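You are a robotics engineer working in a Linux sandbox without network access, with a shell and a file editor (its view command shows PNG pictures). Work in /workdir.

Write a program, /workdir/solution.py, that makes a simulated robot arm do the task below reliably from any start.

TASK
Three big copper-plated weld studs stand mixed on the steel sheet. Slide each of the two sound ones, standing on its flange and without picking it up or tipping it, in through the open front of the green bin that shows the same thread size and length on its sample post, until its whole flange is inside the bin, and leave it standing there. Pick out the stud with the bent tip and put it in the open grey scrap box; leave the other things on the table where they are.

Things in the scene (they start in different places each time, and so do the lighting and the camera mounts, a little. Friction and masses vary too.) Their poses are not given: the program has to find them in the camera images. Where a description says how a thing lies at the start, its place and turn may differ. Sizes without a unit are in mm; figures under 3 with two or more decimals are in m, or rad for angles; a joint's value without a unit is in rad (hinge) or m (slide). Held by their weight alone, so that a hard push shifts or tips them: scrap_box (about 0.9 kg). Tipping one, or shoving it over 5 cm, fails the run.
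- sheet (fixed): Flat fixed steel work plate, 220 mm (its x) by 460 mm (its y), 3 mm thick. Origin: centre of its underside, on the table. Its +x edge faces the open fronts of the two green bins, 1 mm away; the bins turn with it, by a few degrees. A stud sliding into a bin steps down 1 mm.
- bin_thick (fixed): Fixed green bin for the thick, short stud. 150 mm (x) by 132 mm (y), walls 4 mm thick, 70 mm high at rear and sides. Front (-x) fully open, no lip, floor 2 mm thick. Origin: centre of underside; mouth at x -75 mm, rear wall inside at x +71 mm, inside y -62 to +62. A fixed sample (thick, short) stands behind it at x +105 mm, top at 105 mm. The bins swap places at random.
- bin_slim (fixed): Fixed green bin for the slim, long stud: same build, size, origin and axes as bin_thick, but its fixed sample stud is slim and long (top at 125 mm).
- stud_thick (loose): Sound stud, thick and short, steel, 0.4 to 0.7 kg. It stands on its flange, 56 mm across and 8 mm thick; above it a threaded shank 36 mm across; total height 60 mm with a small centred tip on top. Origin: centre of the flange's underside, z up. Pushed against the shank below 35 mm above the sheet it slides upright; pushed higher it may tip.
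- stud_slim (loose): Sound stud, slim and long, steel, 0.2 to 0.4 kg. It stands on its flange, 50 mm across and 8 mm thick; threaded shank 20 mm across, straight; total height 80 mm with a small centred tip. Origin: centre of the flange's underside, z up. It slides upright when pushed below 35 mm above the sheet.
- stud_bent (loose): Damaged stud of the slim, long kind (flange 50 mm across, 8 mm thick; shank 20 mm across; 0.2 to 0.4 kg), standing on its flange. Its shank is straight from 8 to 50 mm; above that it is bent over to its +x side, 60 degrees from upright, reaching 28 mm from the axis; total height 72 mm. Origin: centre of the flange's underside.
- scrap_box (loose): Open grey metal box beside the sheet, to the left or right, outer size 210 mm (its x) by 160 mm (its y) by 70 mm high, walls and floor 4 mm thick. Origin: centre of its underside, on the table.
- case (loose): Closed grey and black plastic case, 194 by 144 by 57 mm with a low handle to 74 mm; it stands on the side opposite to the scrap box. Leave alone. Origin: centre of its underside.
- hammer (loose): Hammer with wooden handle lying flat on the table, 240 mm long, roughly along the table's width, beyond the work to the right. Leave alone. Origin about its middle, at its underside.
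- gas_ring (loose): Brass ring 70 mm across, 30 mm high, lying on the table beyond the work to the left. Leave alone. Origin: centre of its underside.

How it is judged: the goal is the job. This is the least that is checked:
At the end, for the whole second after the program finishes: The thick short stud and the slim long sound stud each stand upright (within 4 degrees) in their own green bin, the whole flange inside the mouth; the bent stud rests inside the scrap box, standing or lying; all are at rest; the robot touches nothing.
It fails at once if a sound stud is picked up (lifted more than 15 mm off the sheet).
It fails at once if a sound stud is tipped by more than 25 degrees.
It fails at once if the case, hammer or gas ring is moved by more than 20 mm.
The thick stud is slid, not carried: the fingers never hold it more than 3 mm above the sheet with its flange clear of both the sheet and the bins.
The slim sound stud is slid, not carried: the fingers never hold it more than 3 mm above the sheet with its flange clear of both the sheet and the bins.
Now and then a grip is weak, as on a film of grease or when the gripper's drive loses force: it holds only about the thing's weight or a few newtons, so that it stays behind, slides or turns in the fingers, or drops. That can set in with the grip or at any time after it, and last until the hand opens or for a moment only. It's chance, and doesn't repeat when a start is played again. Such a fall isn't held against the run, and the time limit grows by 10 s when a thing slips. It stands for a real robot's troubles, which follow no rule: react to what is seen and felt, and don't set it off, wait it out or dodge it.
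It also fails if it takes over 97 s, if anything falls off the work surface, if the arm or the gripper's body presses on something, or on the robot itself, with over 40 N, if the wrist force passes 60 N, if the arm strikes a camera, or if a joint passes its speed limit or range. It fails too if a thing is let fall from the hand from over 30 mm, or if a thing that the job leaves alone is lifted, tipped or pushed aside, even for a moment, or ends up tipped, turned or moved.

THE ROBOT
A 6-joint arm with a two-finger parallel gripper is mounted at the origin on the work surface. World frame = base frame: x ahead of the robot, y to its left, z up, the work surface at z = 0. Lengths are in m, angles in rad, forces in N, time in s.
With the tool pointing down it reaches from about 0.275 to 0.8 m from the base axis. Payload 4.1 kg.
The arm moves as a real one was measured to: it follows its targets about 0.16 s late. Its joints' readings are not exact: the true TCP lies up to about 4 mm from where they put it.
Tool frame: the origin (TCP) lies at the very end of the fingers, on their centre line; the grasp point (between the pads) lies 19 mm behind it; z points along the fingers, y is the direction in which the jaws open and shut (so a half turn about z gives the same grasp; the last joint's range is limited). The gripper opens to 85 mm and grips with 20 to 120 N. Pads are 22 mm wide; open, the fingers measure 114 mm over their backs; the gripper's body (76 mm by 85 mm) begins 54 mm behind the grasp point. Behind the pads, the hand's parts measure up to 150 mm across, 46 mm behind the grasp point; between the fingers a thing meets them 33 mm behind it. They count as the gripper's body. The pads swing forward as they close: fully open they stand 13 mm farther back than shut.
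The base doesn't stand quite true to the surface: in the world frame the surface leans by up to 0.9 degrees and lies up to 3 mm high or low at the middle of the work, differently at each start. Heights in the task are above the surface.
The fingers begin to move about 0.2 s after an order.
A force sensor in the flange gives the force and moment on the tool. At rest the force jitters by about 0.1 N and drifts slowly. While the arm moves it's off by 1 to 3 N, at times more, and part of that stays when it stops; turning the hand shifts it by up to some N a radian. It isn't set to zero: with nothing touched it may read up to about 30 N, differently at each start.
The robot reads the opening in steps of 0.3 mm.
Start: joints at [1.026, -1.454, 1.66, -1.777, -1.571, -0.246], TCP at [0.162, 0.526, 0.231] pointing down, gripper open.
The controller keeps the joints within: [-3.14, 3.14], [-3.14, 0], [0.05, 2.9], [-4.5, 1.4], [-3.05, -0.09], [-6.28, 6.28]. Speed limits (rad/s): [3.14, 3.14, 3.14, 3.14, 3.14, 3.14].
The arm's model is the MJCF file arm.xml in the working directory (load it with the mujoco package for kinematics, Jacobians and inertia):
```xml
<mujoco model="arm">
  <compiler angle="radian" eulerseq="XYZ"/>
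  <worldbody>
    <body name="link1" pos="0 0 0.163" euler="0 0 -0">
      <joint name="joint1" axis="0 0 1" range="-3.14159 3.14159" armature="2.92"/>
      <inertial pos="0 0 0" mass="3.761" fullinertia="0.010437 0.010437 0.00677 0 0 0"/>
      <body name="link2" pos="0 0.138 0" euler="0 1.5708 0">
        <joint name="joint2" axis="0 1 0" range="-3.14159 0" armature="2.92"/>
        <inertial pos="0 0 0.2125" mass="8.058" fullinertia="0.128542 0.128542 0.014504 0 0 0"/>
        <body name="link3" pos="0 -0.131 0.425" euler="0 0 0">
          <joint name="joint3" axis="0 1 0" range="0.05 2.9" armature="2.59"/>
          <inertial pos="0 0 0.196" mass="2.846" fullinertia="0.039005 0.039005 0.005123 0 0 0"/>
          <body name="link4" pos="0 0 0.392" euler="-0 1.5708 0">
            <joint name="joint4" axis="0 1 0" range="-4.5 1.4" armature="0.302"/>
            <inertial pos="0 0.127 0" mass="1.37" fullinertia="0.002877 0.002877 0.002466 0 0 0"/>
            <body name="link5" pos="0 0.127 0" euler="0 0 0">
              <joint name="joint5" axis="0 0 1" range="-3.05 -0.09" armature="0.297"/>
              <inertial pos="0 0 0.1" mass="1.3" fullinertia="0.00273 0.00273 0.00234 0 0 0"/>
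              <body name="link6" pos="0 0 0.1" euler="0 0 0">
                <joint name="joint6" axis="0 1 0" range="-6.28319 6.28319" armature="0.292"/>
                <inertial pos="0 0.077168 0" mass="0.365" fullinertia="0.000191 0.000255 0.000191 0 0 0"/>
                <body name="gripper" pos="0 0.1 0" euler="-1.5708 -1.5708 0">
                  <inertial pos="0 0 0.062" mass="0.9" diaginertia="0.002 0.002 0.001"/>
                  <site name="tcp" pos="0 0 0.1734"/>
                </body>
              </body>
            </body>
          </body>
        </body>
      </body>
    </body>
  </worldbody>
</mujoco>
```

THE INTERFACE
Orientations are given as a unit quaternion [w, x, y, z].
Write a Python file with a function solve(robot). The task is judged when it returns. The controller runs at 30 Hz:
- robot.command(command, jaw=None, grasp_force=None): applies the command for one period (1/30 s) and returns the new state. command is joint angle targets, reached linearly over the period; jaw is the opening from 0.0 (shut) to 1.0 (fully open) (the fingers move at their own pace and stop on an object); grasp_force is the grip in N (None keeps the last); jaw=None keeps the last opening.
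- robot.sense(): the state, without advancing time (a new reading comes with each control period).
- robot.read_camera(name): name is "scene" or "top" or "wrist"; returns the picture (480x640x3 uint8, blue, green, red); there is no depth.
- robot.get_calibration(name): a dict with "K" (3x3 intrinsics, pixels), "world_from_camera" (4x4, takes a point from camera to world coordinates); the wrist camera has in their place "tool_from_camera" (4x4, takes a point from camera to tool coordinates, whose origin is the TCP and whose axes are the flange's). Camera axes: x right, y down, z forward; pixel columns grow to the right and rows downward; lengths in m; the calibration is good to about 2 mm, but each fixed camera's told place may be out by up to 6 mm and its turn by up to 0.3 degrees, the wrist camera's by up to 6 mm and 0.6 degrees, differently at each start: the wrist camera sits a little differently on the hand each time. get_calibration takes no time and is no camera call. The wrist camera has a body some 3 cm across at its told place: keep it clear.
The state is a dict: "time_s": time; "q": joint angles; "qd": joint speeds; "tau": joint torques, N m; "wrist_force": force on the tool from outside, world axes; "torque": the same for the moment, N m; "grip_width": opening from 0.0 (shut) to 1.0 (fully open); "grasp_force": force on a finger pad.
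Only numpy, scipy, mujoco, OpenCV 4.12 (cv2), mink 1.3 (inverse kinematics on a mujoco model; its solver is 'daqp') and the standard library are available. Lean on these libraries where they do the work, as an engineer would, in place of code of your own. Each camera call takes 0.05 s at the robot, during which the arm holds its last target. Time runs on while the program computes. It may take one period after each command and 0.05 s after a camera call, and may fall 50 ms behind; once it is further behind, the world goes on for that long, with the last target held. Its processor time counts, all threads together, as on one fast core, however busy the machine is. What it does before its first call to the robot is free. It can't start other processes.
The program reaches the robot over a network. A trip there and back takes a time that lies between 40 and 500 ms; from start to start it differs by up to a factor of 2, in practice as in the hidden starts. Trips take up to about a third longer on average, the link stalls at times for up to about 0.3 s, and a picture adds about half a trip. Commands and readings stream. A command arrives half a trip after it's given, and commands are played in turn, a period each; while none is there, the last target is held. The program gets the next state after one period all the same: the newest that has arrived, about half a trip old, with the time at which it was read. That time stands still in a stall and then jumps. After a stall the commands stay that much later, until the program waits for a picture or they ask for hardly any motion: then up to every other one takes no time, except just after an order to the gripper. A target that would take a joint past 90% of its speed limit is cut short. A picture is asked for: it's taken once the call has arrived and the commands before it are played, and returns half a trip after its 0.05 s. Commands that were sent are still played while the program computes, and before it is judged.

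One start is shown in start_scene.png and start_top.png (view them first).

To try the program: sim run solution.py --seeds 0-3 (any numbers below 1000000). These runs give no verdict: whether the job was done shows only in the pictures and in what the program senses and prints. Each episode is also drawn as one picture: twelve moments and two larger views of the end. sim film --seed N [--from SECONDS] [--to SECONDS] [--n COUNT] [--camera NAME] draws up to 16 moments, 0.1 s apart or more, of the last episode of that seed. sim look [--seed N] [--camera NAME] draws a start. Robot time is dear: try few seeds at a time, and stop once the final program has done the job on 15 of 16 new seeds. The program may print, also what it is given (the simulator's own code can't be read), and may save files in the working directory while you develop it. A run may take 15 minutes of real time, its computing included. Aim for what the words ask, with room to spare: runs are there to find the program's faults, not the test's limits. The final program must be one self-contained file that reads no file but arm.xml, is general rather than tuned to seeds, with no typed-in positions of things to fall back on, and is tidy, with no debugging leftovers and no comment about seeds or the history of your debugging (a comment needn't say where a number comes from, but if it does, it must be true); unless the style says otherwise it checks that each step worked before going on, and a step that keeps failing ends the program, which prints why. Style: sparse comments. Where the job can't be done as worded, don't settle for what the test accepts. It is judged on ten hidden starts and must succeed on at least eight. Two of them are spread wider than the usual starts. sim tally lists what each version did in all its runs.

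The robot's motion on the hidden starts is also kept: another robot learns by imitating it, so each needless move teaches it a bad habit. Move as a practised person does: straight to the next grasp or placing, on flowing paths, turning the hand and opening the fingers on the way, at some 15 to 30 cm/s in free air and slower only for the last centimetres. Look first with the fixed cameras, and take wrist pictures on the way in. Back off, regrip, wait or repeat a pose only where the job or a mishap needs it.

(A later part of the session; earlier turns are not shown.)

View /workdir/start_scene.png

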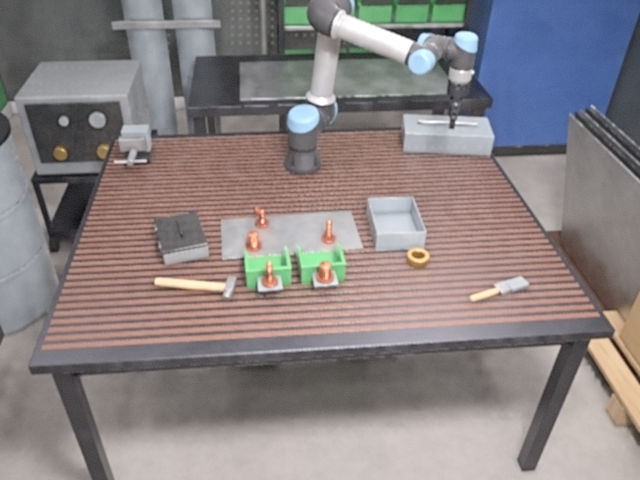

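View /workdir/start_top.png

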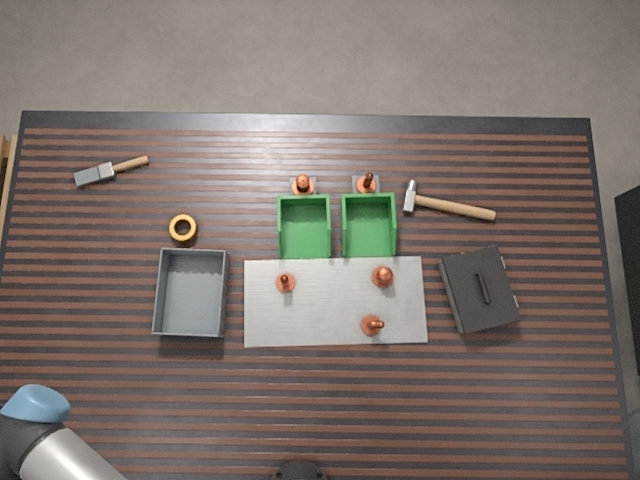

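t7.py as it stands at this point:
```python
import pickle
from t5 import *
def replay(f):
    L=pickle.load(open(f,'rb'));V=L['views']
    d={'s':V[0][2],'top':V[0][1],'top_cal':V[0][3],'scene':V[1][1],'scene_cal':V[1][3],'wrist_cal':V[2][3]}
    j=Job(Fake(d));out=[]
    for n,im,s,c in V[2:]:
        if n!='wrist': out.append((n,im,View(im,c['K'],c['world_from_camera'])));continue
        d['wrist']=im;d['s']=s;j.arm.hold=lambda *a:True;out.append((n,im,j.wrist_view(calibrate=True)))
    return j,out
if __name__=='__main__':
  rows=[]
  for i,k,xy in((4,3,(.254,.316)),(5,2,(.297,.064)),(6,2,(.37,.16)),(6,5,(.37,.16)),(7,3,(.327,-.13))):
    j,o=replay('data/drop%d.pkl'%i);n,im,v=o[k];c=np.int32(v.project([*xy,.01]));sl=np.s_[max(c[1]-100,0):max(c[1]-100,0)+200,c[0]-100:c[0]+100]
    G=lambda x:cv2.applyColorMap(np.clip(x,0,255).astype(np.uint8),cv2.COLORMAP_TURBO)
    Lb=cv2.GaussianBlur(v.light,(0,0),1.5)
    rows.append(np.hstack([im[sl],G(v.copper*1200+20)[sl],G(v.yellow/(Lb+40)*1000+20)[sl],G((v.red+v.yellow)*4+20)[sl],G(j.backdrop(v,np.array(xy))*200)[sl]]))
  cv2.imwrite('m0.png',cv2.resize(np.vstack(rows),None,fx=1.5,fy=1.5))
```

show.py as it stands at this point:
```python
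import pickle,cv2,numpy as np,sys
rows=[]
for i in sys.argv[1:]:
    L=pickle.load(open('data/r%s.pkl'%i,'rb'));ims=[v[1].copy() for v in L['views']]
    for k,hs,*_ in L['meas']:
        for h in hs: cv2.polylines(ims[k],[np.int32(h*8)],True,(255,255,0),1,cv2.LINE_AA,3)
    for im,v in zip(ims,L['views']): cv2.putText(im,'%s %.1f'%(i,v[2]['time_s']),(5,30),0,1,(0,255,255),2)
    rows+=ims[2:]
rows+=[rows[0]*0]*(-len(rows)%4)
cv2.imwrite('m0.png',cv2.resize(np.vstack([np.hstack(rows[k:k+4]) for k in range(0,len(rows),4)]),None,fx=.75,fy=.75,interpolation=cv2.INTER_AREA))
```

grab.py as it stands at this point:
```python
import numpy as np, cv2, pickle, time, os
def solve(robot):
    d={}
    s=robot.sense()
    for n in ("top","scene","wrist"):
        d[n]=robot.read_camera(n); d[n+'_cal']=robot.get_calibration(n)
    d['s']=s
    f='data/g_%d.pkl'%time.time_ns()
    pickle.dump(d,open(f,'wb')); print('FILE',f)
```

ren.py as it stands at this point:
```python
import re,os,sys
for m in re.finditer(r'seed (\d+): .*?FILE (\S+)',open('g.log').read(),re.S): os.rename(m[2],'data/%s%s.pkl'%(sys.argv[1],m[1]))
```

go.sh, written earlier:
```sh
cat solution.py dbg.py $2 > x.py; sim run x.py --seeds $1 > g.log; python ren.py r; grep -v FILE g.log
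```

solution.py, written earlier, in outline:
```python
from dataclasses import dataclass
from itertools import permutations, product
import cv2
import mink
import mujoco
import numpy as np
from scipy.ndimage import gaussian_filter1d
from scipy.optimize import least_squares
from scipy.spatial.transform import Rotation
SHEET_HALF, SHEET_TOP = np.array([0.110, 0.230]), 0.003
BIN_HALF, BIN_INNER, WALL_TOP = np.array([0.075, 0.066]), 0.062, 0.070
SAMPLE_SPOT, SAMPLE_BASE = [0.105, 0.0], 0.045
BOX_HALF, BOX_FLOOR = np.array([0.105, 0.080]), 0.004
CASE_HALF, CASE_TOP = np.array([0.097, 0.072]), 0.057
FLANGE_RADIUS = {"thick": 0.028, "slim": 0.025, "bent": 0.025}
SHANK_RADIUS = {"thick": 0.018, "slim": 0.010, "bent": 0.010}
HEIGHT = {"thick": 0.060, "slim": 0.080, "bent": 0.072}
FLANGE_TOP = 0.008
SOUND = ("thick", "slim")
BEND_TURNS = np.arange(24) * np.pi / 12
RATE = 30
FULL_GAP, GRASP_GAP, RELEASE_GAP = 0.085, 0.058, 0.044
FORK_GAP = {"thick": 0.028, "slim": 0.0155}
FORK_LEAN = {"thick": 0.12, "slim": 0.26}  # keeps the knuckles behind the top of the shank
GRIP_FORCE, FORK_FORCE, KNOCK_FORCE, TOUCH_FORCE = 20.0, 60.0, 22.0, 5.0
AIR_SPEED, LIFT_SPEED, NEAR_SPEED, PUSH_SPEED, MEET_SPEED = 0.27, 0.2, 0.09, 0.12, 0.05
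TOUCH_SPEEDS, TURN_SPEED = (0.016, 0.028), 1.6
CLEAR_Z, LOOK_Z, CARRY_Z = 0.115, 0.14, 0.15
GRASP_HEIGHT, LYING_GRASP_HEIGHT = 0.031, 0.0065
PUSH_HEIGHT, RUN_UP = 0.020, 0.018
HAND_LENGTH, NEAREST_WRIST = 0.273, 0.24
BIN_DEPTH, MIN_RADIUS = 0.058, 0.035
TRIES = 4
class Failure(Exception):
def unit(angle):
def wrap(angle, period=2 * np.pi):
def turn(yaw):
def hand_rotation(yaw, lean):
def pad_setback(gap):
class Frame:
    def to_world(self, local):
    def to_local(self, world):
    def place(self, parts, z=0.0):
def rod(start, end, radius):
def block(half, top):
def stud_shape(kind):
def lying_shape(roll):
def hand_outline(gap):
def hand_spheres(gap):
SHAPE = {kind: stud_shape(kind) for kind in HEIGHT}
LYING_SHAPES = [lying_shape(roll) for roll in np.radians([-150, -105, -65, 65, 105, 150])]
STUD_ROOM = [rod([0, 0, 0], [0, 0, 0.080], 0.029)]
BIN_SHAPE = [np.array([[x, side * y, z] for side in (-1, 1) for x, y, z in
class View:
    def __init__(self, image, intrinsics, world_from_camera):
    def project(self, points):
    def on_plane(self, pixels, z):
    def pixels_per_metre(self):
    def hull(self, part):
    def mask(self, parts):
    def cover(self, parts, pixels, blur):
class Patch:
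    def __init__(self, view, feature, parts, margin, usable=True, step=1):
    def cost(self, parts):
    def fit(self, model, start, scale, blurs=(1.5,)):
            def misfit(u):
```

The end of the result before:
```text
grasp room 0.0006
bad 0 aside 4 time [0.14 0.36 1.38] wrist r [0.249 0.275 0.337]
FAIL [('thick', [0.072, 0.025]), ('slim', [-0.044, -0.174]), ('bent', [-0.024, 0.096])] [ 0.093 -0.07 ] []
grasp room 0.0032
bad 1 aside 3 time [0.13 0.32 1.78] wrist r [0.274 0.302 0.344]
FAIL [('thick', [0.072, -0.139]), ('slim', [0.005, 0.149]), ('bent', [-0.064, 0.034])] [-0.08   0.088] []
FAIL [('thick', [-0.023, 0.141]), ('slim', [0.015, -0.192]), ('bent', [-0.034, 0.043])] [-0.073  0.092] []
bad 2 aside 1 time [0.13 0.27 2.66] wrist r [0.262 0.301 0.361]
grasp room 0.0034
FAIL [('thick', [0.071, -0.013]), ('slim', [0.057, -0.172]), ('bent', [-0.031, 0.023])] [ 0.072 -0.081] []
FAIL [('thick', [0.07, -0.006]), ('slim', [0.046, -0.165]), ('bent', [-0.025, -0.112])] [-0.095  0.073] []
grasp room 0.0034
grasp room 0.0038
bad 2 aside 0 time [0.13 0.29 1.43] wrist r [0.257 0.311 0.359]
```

```bash
cd /workdir; bash go.sh 100-107 | grep -v drawn; python - <<'E'
import cv2,glob,numpy as np
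ims=[cv2.imread(sorted(glob.glob('pics/film_*_%d.png'%i))[-1])[675:] for i in range(100,108)]
cv2.imwrite('m0.png',cv2.resize(np.vstack([np.hstack(ims[k:k+2]) for k in range(0,8,2)]),None,fx=.75,fy=.75))
E
```

View /workdir/m0.png

```text
seed 100: ran (33.59 s, 1.18 s of it while the program computed)
  peaks (forces smoothed over 0.04 s; joint_speed as a share of its limit): {'wrist_N': 20.04, 'joint_speed': 0.6}
  printed:
    0.00 named [('thick', [533.0, -105.0]), ('bent', [558.0, 68.0]), ('slim', [495.0, 110.0])] lead 2.4 bend 165
    3.33 named [('thick', [534.0, -105.0]), ('slim', [558.0, 68.0]), ('bent', [495.0, 111.0])] lead 189.0 bend 150
    3.33 measure slim True shift [0.1 1.1] agree 0.86 bin [-120.  145.]
    3.33 measure bent True shift [-0.4 -0.6] agree 0.94 bin 
    5.81 grasp True 19.7 top_err [ 5.8 11.8]
    10.78 touch True 36.2
    10.78 placed True
    14.04 measure slim True shift [-3.1 -3.5] agree 0.91 bin [-123.  141.]
    16.88 measure slim True shift [0.1 0.1] agree 0.98 bin [-211.   83.]
    20.57 measure thick True shift [-2.4 -0.8] agree 0.96 bin [-134. -202.]
    25.04 measure thick True shift [0.4 0.8] agree 0.86 bin [-17.   1.]
    27.01 measure slim True shift [ 2.3 -0.1] agree 0.95 bin [-209.   83.]
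    30.75 measure slim True shift [-0.1  0.4] agree 0.89 bin [-17.   0.]
    32.02 measure slim True shift [0.5 0.3] agree 0.90 bin [-17.   1.]
    done: both sound studs stand in their bins and the bent one is in the scrap box
seed 101: ran (26.17 s, 0.88 s of it while the program computed)
  peaks (forces smoothed over 0.04 s; joint_speed as a share of its limit): {'wrist_N': 18.68, 'joint_speed': 0.51}
  printed:
    0.00 named [('thick', [482.0, -89.0]), ('slim', [530.0, 180.0]), ('bent', [566.0, -59.0])] lead 6.5 bend 210
    3.93 named [('thick', [483.0, -89.0]), ('slim', [531.0, 181.0]), ('bent', [567.0, -59.0])] lead 234.6 bend 105
    3.93 measure slim True shift [-1. -4.] agree 0.83 bin [-164.   59.]
    3.93 measure bent True shift [1. 4.] agree 0.83 bin 
    6.48 grasp True 22.6 top_err [-1.6  0.1]
    11.72 touch True 32.7
    11.72 placed True
    14.23 measure slim True shift [5.5 6.8] agree 0.93 bin [-158.   65.]
    17.49 measure slim True shift [-0.1  0.9] agree 0.93 bin [-17.   1.]
    19.83 measure thick True shift [3.6 3.5] agree 0.90 bin [-211.  -25.]
    23.36 measure thick True shift [-0.2  0.9] agree 0.80 bin [-17.   1.]
    24.62 measure thick True shift [1.1 0. ] agree 0.67 bin [-16.   1.]
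    done: both sound studs stand in their bins and the bent one is in the scrap box
seed 102: ran (27.76 s, 0.93 s of it while the program computed)
  peaks (forces smoothed over 0.04 s; joint_speed as a share of its limit): {'wrist_N': 16.89, 'joint_speed': 0.57}
  printed:
    0.00 named [('thick', [506.0, 59.0]), ('bent', [433.0, -209.0]), ('slim', [449.0, -43.0])] lead 0.5 bend 150
    3.65 named [('thick', [507.0, 59.0]), ('bent', [433.0, -209.0]), ('slim', [449.0, -43.0])] lead 36.0 bend 150
    3.65 measure slim True shift [ 0. -0.] agree 0.91 bin [-225.  -66.]
    5.38 named [('thick', [503.0, 60.0]), ('bent', [429.0, -208.0]), ('slim', [445.0, -42.0])] lead 246.8 bend 330
    5.38 measure thick True shift [-2.1 -6.1] agree 0.91 bin [-173.  200.]
    5.38 measure bent True shift [ 0.3 -1.8] agree 0.88 bin 
    5.38 measure slim True shift [-0.4 -5.6] agree 0.91 bin [-225.  -72.]
    7.53 grasp True 20.0 top_err [-3.9  0.8]
    11.66 touch True 33.6
    11.66 placed True
    14.75 measure slim True shift [-0.1  3.8] agree 0.97 bin [-226.  -68.]
    18.49 measure slim True shift [-0.8  0.7] agree 0.92 bin [-18.   1.]
    20.56 measure thick True shift [0.1 2.8] agree 0.93 bin [-173.  203.]
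    25.05 measure thick True shift [-0.1  1.2] agree 0.90 bin [-17.   1.]
    26.29 measure thick True shift [ 1.2 -0.5] agree 0.80 bin [-16.   1.]
    done: both sound studs stand in their bins and the bent one is in the scrap box
seed 103: ran (1.94 s, 0.32 s of it while the program computed)
  peaks (forces smoothed over 0.04 s; joint_speed as a share of its limit): {'wrist_N': 0.02, 'joint_speed': 0.0}
  printed:
    stopped: the samples behind the bins cannot be told apart
seed 104: ran (24.15 s, 0.87 s of it while the program computed)
  peaks (forces smoothed over 0.04 s; joint_speed as a share of its limit): {'wrist_N': 35.8, 'joint_speed': 0.35}
  printed:
    0.00 named [('thick', [498.0, 66.0]), ('slim', [471.0, -146.0]), ('bent', [491.0, -50.0])] lead 1.4 bend 150
    3.87 named [('thick', [499.0, 67.0]), ('slim', [472.0, -146.0]), ('bent', [492.0, -50.0])] lead 154.7 bend 150
    3.87 measure thick True shift [-1.  -0.4] agree 0.92 bin [-152.   59.]
    3.87 measure slim True shift [ 0.1 -1. ] agree 0.70 bin [-166.    6.]
    3.87 measure bent True shift [0.1 1. ] agree 0.85 bin 
    6.07 grasp True 18.9 top_err [12.  -3.3]
    10.46 touch True 38.9
    10.46 placed True
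    12.70 measure thick True shift [-0.8 -0. ] agree 0.97 bin [-153.   59.]
    15.97 measure thick True shift [ 1.1 -0.3] agree 0.85 bin [-16.  -0.]
    18.00 measure slim True shift [-2.7  1.1] agree 0.96 bin [-169.    7.]
    21.17 measure slim True shift [0.4 0.5] agree 0.94 bin [-17.   1.]
    22.58 measure slim True shift [-0.  -0.2] agree 0.90 bin [-17.   0.]
    done: both sound studs stand in their bins and the bent one is in the scrap box
seed 105: ran (26.02 s, 0.8 s of it while the program computed)
  peaks (forces smoothed over 0.04 s; joint_speed as a share of its limit): {'wrist_N': 14.38, 'joint_speed': 0.61}
  printed:
    0.00 named [('thick', [564.0, 93.0]), ('bent', [462.0, -36.0]), ('slim', [571.0, 221.0])] lead 6.4 bend 180
    3.56 named [('thick', [564.0, 93.0]), ('bent', [462.0, -36.0]), ('slim', [571.0, 221.0])] lead 85.4 bend 135
    3.56 measure bent True shift [ 0. -0.] agree 0.92 bin 
    5.79 grasp True 19.4 top_err [-1.6 -6.5]
    10.09 touch True 35.7
    10.09 placed True
    13.62 measure thick True shift [-2.7 -0.9] agree 0.94 bin [-138.  127.]
    17.36 measure thick True shift [-1.   0.9] agree 0.95 bin [-18.   1.]
    19.73 measure slim True shift [-4.8  0.2] agree 0.97 bin [-133.   95.]
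    23.32 measure slim True shift [-0.8  0.9] agree 0.97 bin [-18.   1.]
    24.57 measure slim True shift [0.2 0.2] agree 0.93 bin [-18.   1.]
    done: both sound studs stand in their bins and the bent one is in the scrap box
seed 106: ran (32.14 s, 1.0 s of it while the program computed)
  peaks (forces smoothed over 0.04 s; joint_speed as a share of its limit): {'wrist_N': 18.91, 'joint_speed': 0.64}
  printed:
    0.00 named [('thick', [448.0, 13.0]), ('slim', [453.0, 109.0]), ('bent', [493.0, -179.0])] lead 15.9 bend 120
    4.86 named [('thick', [449.0, 13.0]), ('slim', [454.0, 109.0]), ('bent', [494.0, -180.0])] lead 79.4 bend 120
    4.86 measure bent True shift [ 0.1 -0.1] agree 0.87 bin 
    7.03 grasp True 20.8 top_err [0.6 4. ]
    7.73 placed False
    looking for the bent stud
    9.12 search bent True [ 0.489 -0.168] 2.63 standing
    12.60 grasp True 21.0 top_err [0.6 4. ]
    16.63 touch True 34.6
    16.63 placed True
    19.54 measure thick True shift [2.7 5.1] agree 0.95 bin [-176.  -42.]
    22.82 measure thick True shift [0.7 1.3] agree 0.87 bin [-16.   1.]
    24.81 measure slim True shift [1.3 1. ] agree 0.93 bin [-174.  216.]
    29.40 measure slim True shift [0.3 1.5] agree 0.95 bin [-17.   1.]
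    30.66 measure slim True shift [0.1 0.7] agree 0.86 bin [-17.   2.]
    done: both sound studs stand in their bins and the bent one is in the scrap box
seed 107: ran (26.77 s, 0.82 s of it while the program computed)
  peaks (forces smoothed over 0.04 s; joint_speed as a share of its limit): {'wrist_N': 22.81, 'joint_speed': 0.63}
  printed:
    0.00 named [('thick', [492.0, -148.0]), ('bent', [471.0, -31.0]), ('slim', [461.0, 122.0])] lead 13.3 bend 345
    3.84 named [('thick', [493.0, -149.0]), ('bent', [471.0, -32.0]), ('slim', [461.0, 122.0])] lead 165.2 bend 315
    3.84 measure thick True shift [3.8 0.6] agree 0.83 bin [-127. -203.]
    3.84 measure bent True shift [1.  1.5] agree 0.84 bin 
    3.84 measure slim True shift [-1.1 -1.2] agree 0.88 bin [-154.  217.]
    5.94 grasp True 19.2 top_err [ 5.6 10.1]
    10.41 touch True 37.8
    10.41 placed True
    13.00 measure thick True shift [-8.9  0.1] agree 0.95 bin [-136. -202.]
    17.43 measure thick True shift [0.1 1.5] agree 0.90 bin [-17.   2.]
    19.59 measure slim True shift [-1.1 -1.4] agree 0.95 bin [-155.  215.]
    24.04 measure slim True shift [-0.4  1.1] agree 0.93 bin [-17.   1.]
    25.30 measure slim True shift [0.8 0.8] agree 0.92 bin [-16.   2.]
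    done: both sound studs stand in their bins and the bent one is in the scrap box
8 run
Traceback (most recent call last):
  File "<stdin>", line 2, in <module>
IndexError: list index out of range
```

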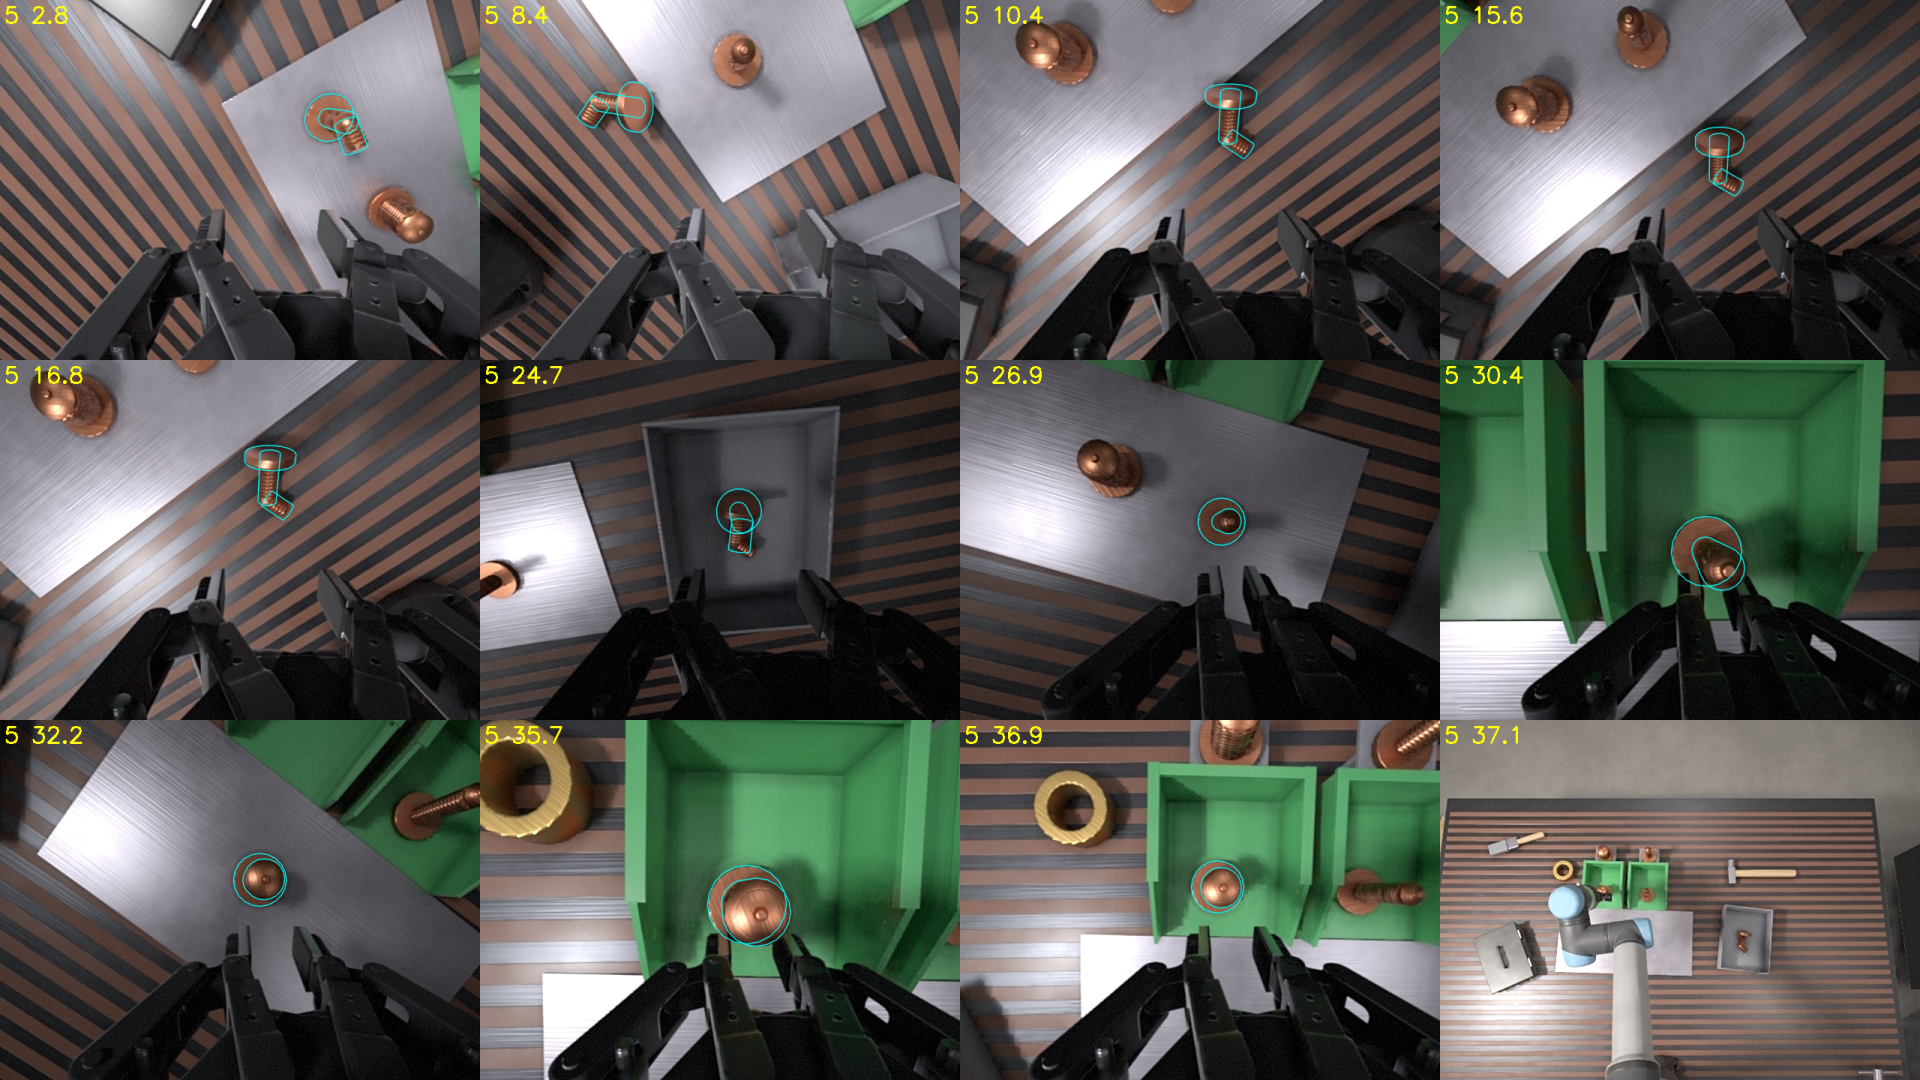

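```bash
cd /workdir; ls pics | tail -8; cat > t11.py <<'E'
from t7 import *
import solution,glob
_a=solution.assign
def run(d,tag):
    top,scene=[View(d[n],d[n+'_cal']['K'],d[n+'_cal']['world_from_camera']) for n in('top','scene')]
    bins=find_bins(top);row=[];txt=[]
    for v,n in((top,'top'),(scene,'scene')):
        for f in bins:
            post=Frame(f.to_world(SAMPLE_SPOT),f.yaw)
            bd=v.mask(f.place(BIN_SHAPE)+post.place([block([.03,.036],0)],SAMPLE_BASE));p=copper_patch(v,post.place(STUD_ROOM,SAMPLE_BASE),.008,bd)
            c=match_kinds(p,post.xy,SAMPLE_BASE,SOUND)[1];txt.append(float(round(c['slim'][0]-c['thick'][0],1)))
            cc=np.int32(v.project([*post.xy,.07]))-25;im=d[n].copy();m=im*0+np.uint8([80,0,0]);m[p.pixels[:,1].astype(int),p.pixels[:,0].astype(int)]=(p.values*255)[:,None]
            row+=[cv2.resize(x[cc[1]:cc[1]+50,cc[0]:cc[0]+50],None,fx=4,fy=4) for x in(im,m)]
    print(tag,txt,round(txt[0]-txt[1],1),round(txt[2]-txt[3],1));return np.hstack(row)
def fixed(i):
    V=pickle.load(open('data/r%d.pkl'%i,'rb'))['views'];return {'top':V[0][1],'top_cal':V[0][3],'scene':V[1][1],'scene_cal':V[1][3]}
rows=[run(fixed(i),i) for i in range(100,108)]
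for i in range(24): run(pickle.load(open('data/s%d.pkl'%i,'rb')),i)
cv2.imwrite('m1.png',np.vstack(rows[:5]));d=fixed(103);cv2.imwrite('m2.png',np.hstack([d['top'],d['scene']]))
E
python t11.py; python show.py 101 104 107
```

View /workdir/m1.png

View /workdir/m0.png

```text
film_59_101.png
film_59_102.png
film_59_104.png
film_59_105.png
film_59_106.png
film_59_107.png
look_1.png
part_0_5.png
100 [-27.3, -9.1, -14.9, 30.4] -18.2 -45.3
101 [-7.3, -22.7, -8.1, -45.4] 15.4 37.3
102 [-10.1, -26.7, -15.9, -37.5] 16.6 21.6
103 [-25.0, -8.4, -15.2, -25.5] -16.6 10.3
104 [-29.4, -10.3, 0.5, 29.6] -19.1 -29.1
105 [-13.6, -17.3, -17.3, -45.6] 3.7 28.3
106 [-29.5, -12.0, -47.9, -4.8] -17.5 -43.1
107 [-11.2, -27.2, -39.0, 0.3] 16.0 -39.3
0 [-5.9, -26.6, 6.5, -35.2] 20.7 41.7
1 [-9.8, -24.6, 39.2, -24.0] 14.8 63.2
2 [-12.8, -25.6, -10.1, -49.6] 12.8 39.5
3 [-15.1, -24.3, -7.9, 26.2] 9.2 -34.1
4 [-10.2, -26.6, 39.0, -30.6] 16.4 69.6
5 [-22.6, -5.9, -30.3, -1.6] -16.7 -28.7
6 [-20.5, -7.1, -6.0, 41.6] -13.4 -47.6
7 [-16.5, -23.1, -12.7, -49.4] 6.6 36.7
8 [-20.3, -7.0, 20.7, 30.4] -13.3 -9.7
9 [-24.1, -9.8, -45.4, -4.7] -14.3 -40.7
10 [-6.5, -21.3, 28.2, -26.0] 14.8 54.2
11 [-23.1, -9.4, -57.5, 22.1] -13.7 -79.6
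12 [-12.4, -24.2, 7.1, -4.1] 11.8 11.2
13 [-8.5, -26.0, -10.5, -48.8] 17.5 38.3
14 [-22.4, -6.7, -56.2, -5.3] -15.7 -50.9
15 [-25.2, -11.1, -39.9, -6.0] -14.1 -33.9
16 [-10.4, -21.4, 22.7, 0.9] 11.0 21.8
17 [-23.2, -9.2, 10.7, 25.8] -14.0 -15.1
18 [-21.9, -10.4, -14.4, 33.3] -11.5 -47.7
19 [-25.1, -10.1, -41.7, -16.9] -15.0 -24.8
20 [-19.8, -7.3, -34.2, 15.9] -12.5 -50.1
21 [-20.4, -13.8, -34.4, -4.2] -6.6 -30.2
22 [-29.7, -20.1, -51.6, 3.5] -9.6 -55.1
23 [-11.2, -21.3, 0.9, -35.5] 10.1 36.4
```

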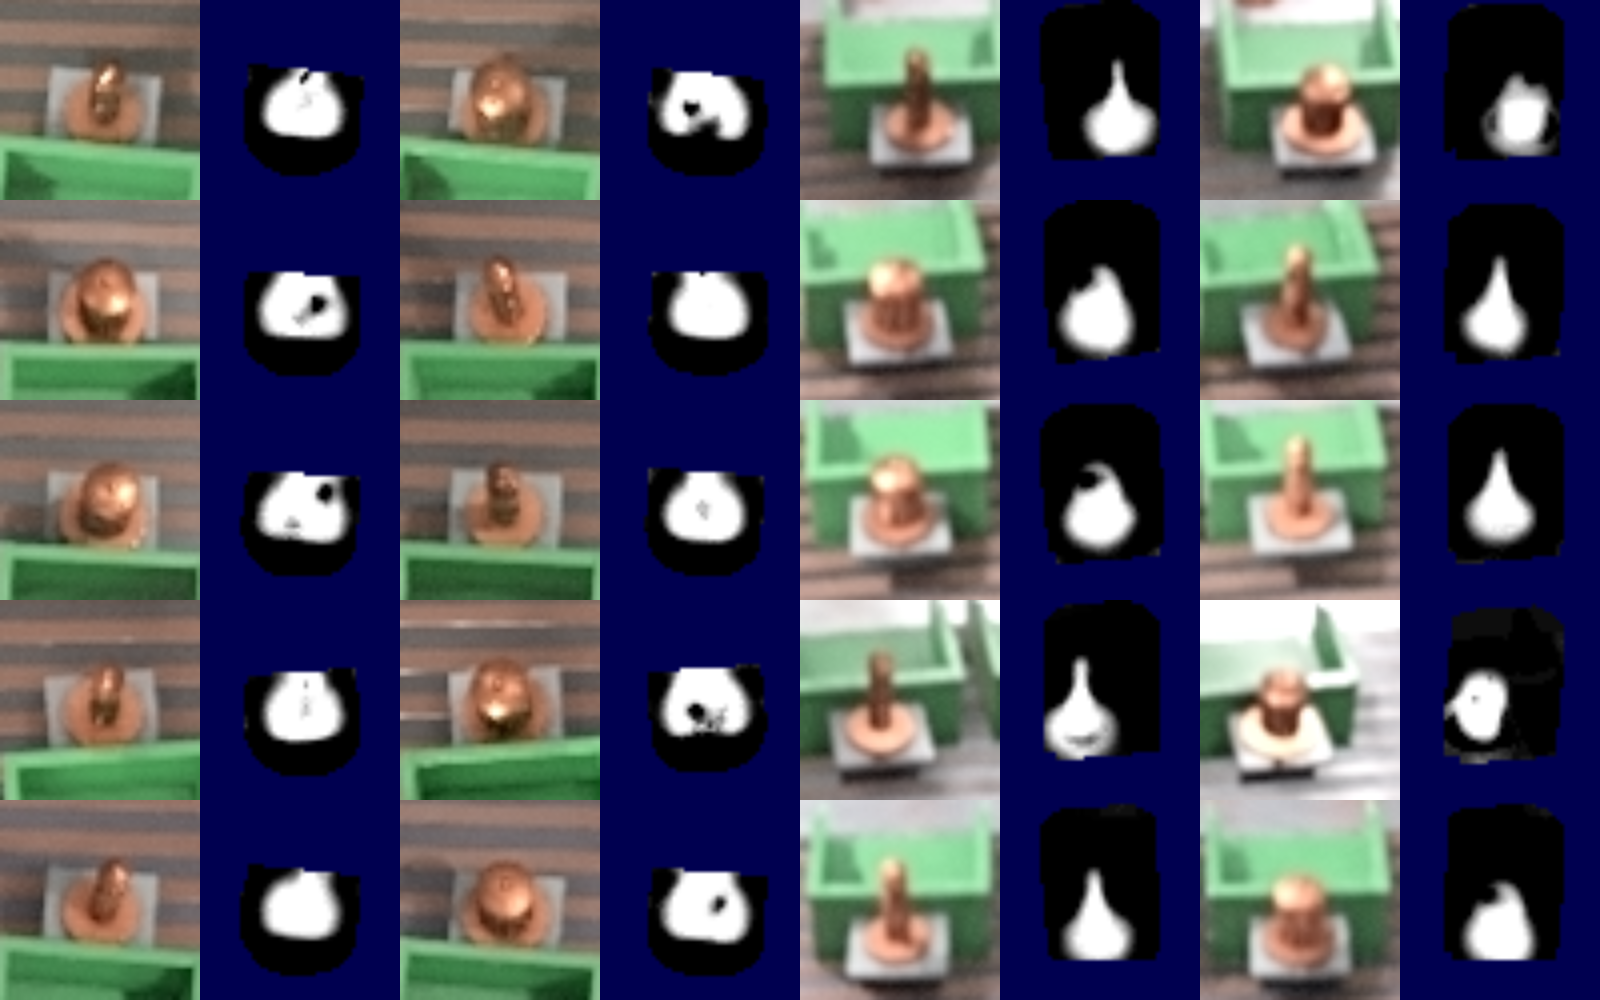

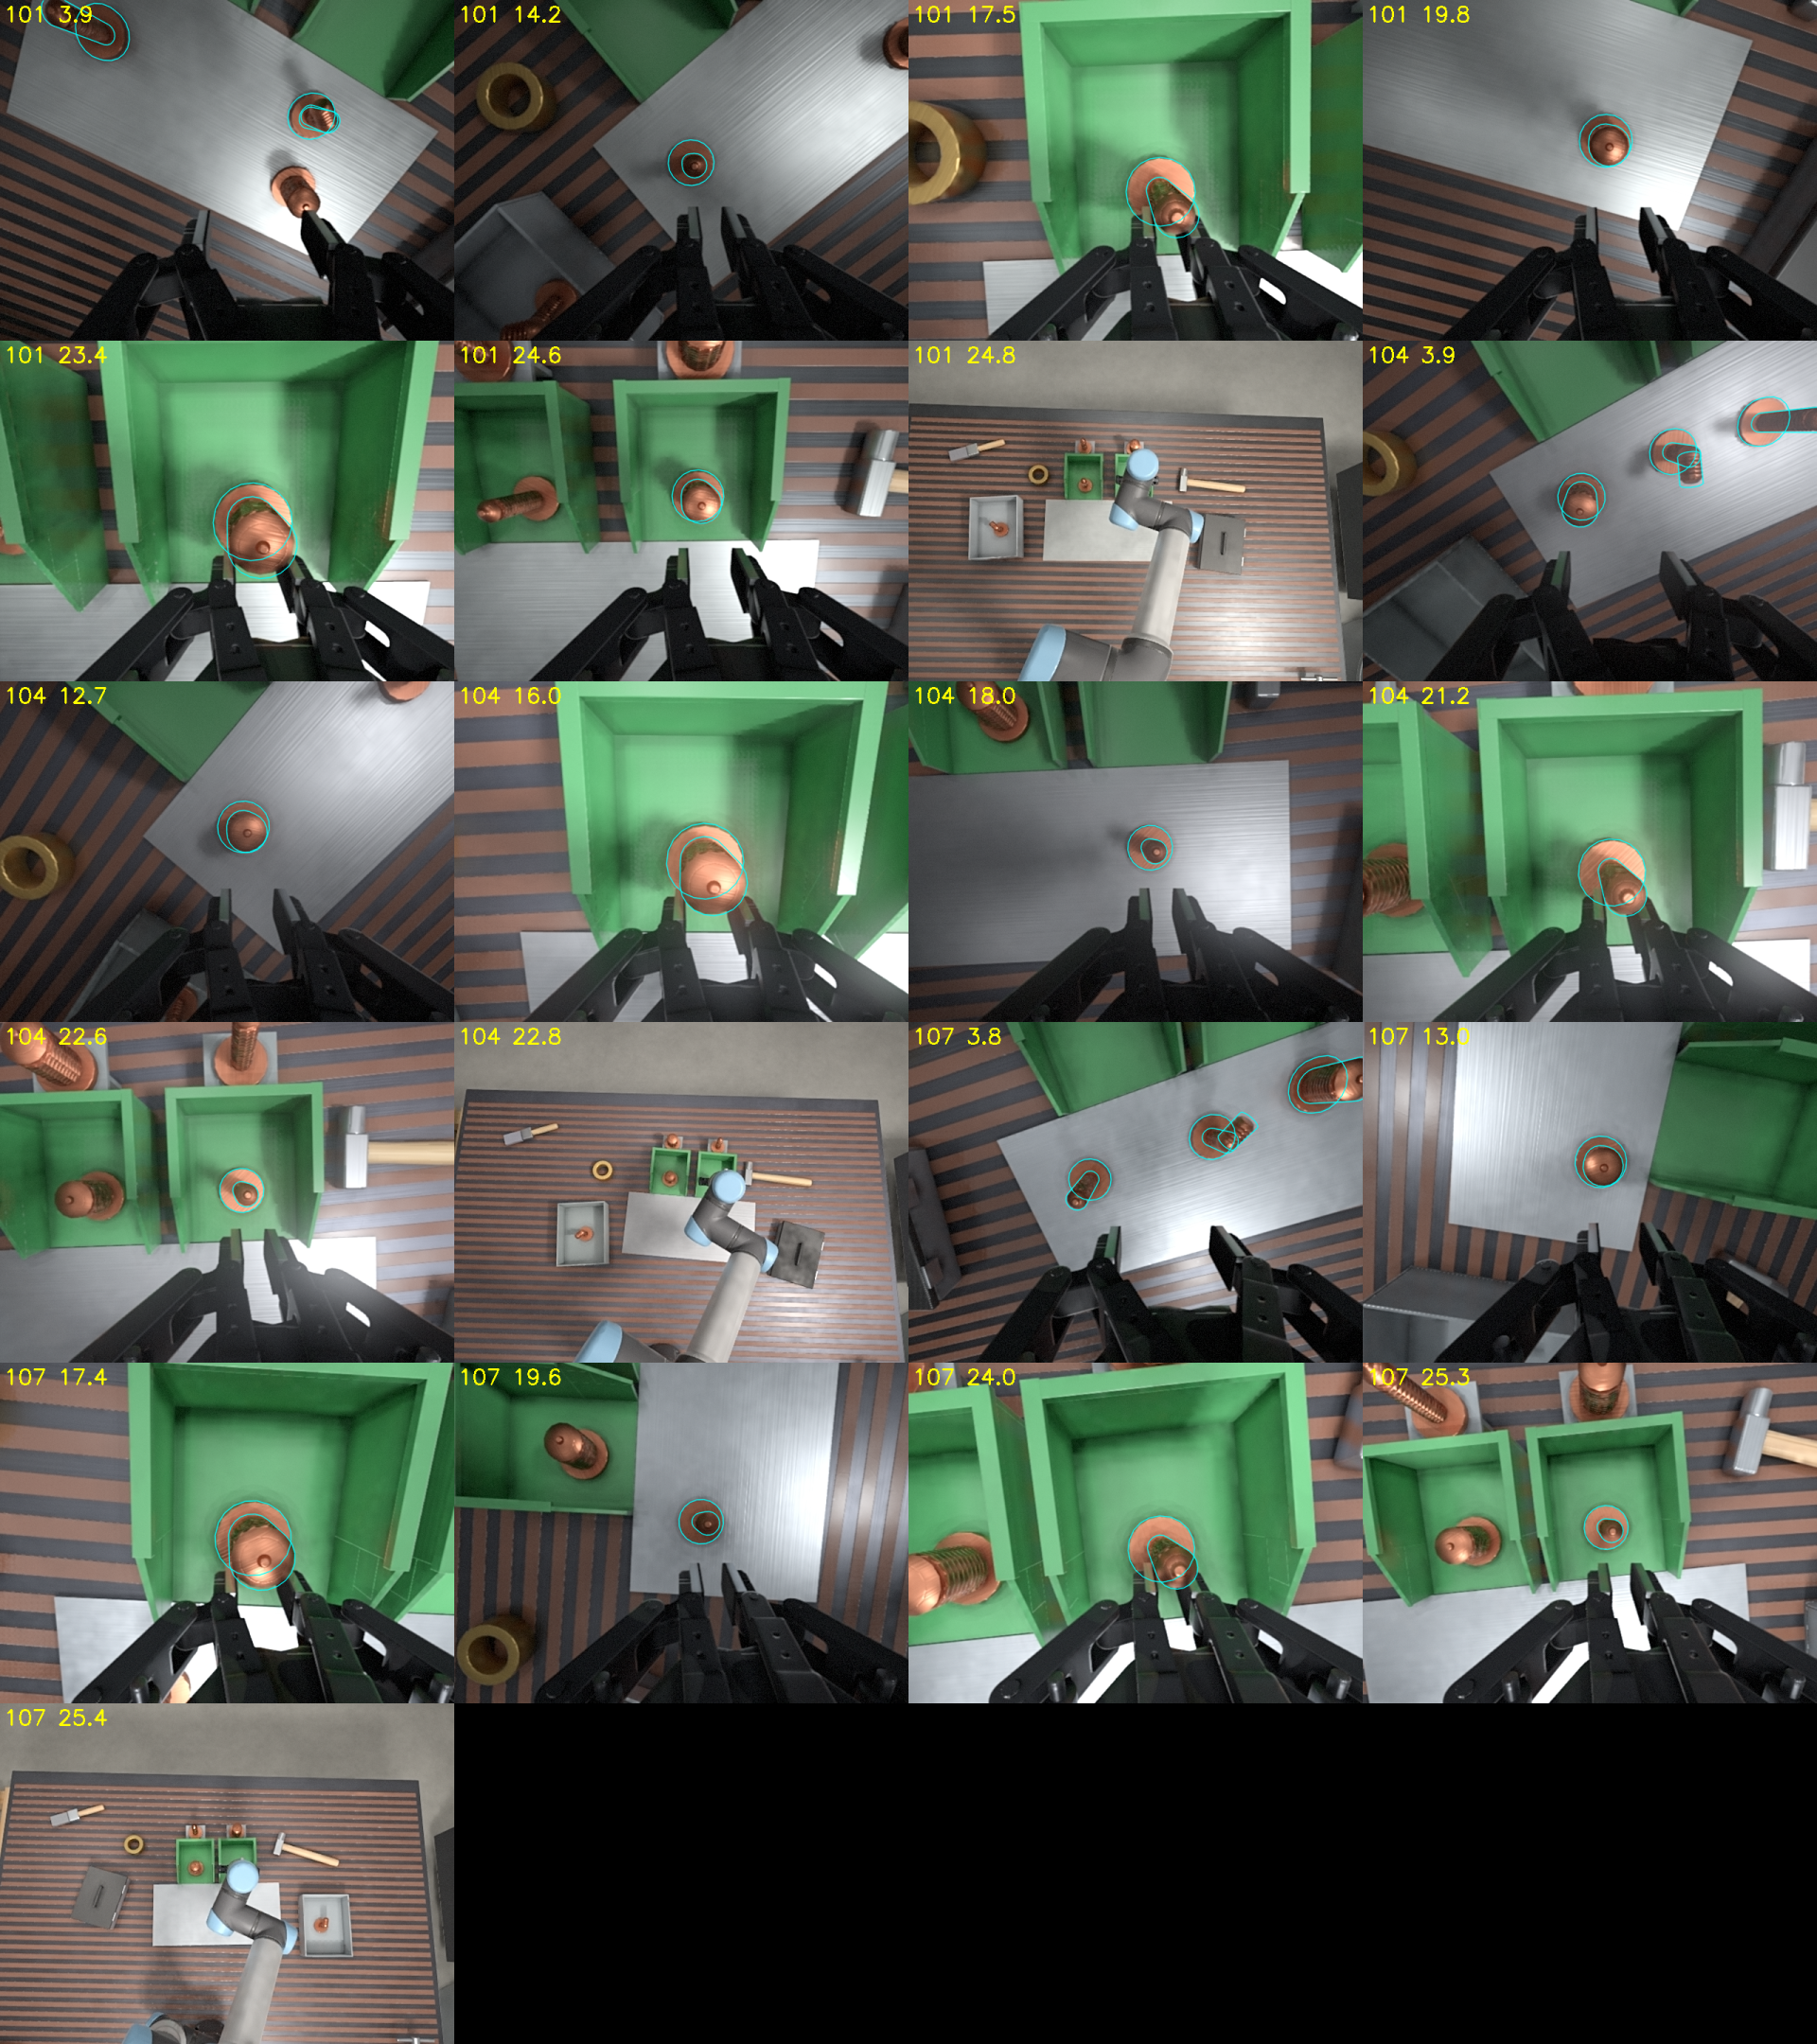

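```bash
cd /workdir; sim run grab.py --seeds 24-63 > g.log; python ren.py s; cat > t11.py <<'E'
from t7 import *
def fixed(i):
    if i<100: return pickle.load(open('data/s%d.pkl'%i,'rb'))
    V=pickle.load(open('data/r%d.pkl'%i,'rb'))['views'];return {'top':V[0][1],'top_cal':V[0][3],'scene':V[1][1],'scene_cal':V[1][3]}
IDS=list(range(64))+list(range(100,108))
def feats(v,n,post,f):
    bd=v.mask(f.place(BIN_SHAPE)+post.place([block([.03,.036],0)],SAMPLE_BASE));room=post.place(STUD_ROOM,SAMPLE_BASE);m=round(.012*v.pixels_per_metre())
    out=[]
    p=Patch(v,v.red+.5*v.yellow,room,m,bd);g=p.values[p.values>-8];lo,hi=np.percentile(g,[15,90]);p.values=ramp(p.values,lo+.1*(hi-lo),lo+.8*max(hi-lo,10));out.append(p)
    # against green / grey: yellow on the plate, not-green on the bin
    p=Patch(v,v.red+.8*v.yellow,room,m,bd);lo,hi=np.percentile(p.values,[35,90]);p.values=ramp(p.values,lo+.1*(hi-lo),lo+.7*(hi-lo));out.append(p)
    p=Patch(v,v.red+.8*v.yellow,room,m,True);lo,hi=np.percentile(p.values,[45,92]);p.values=ramp(p.values,lo+.2*(hi-lo),lo+.8*(hi-lo));out.append(p)
    return out
if __name__=='__main__':
  ims=[];R=[]
  for i in IDS:
    d=fixed(i);top,scene=[View(d[n],d[n+'_cal']['K'],d[n+'_cal']['world_from_camera']) for n in('top','scene')];bins=find_bins(top);r=[]
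    for v,n in((top,'top'),(scene,'scene')):
        c=[]
        for f in bins:
            post=Frame(f.to_world(SAMPLE_SPOT),f.yaw);c.append([(lambda k:k['slim'][0]-k['thick'][0])(match_kinds(p,post.xy,SAMPLE_BASE,SOUND)[1]) for p in feats(v,n,post,f)])
        r+=list(np.subtract(*c))
    r=np.array(r);sg=np.sign(r.sum());R.append(r*sg)
    th=bins[0 if sg>0 else 1];sl=bins[1 if sg>0 else 0];row=[]
    for f in(th,sl):
        cc=np.int32(scene.project([*f.to_world(SAMPLE_SPOT),.075]))-18;row.append(cv2.resize(d['scene'][cc[1]:cc[1]+36,cc[0]:cc[0]+36],None,fx=2.5,fy=2.5))
    im=np.hstack(row+[row[0][:,:10]*0]);cv2.putText(im,str(i),(0,12),0,.5,(255,0,0),2);ims.append(im)
  R=np.array(R);print(np.percentile(R,[0,3,10,50],axis=0).round(1));print([IDS[k] for k in R.argmin(0)]);print([(R[:,k]+R[:,3+k]).min() for k in range(3)])
  cv2.imwrite('m1.png',np.vstack([np.hstack(ims[k:k+8]) for k in range(0,72,8)]))
E
python t11.py
```

View /workdir/m1.png

```text
[[-9.1  3.7  0.5 31.2 32.8  6.1]
 [ 8.2  6.9  7.3 41.2 43.3 36.7]
 [ 9.2 10.  13.9 45.4 51.1 46.1]
 [14.4 18.5 24.9 59.2 64.  62.5]]
[63, 61, 34, 107, 103, 107]
[np.float64(50.085893314437925), np.float64(47.84861180279873), np.float64(35.80561669892007)]
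```

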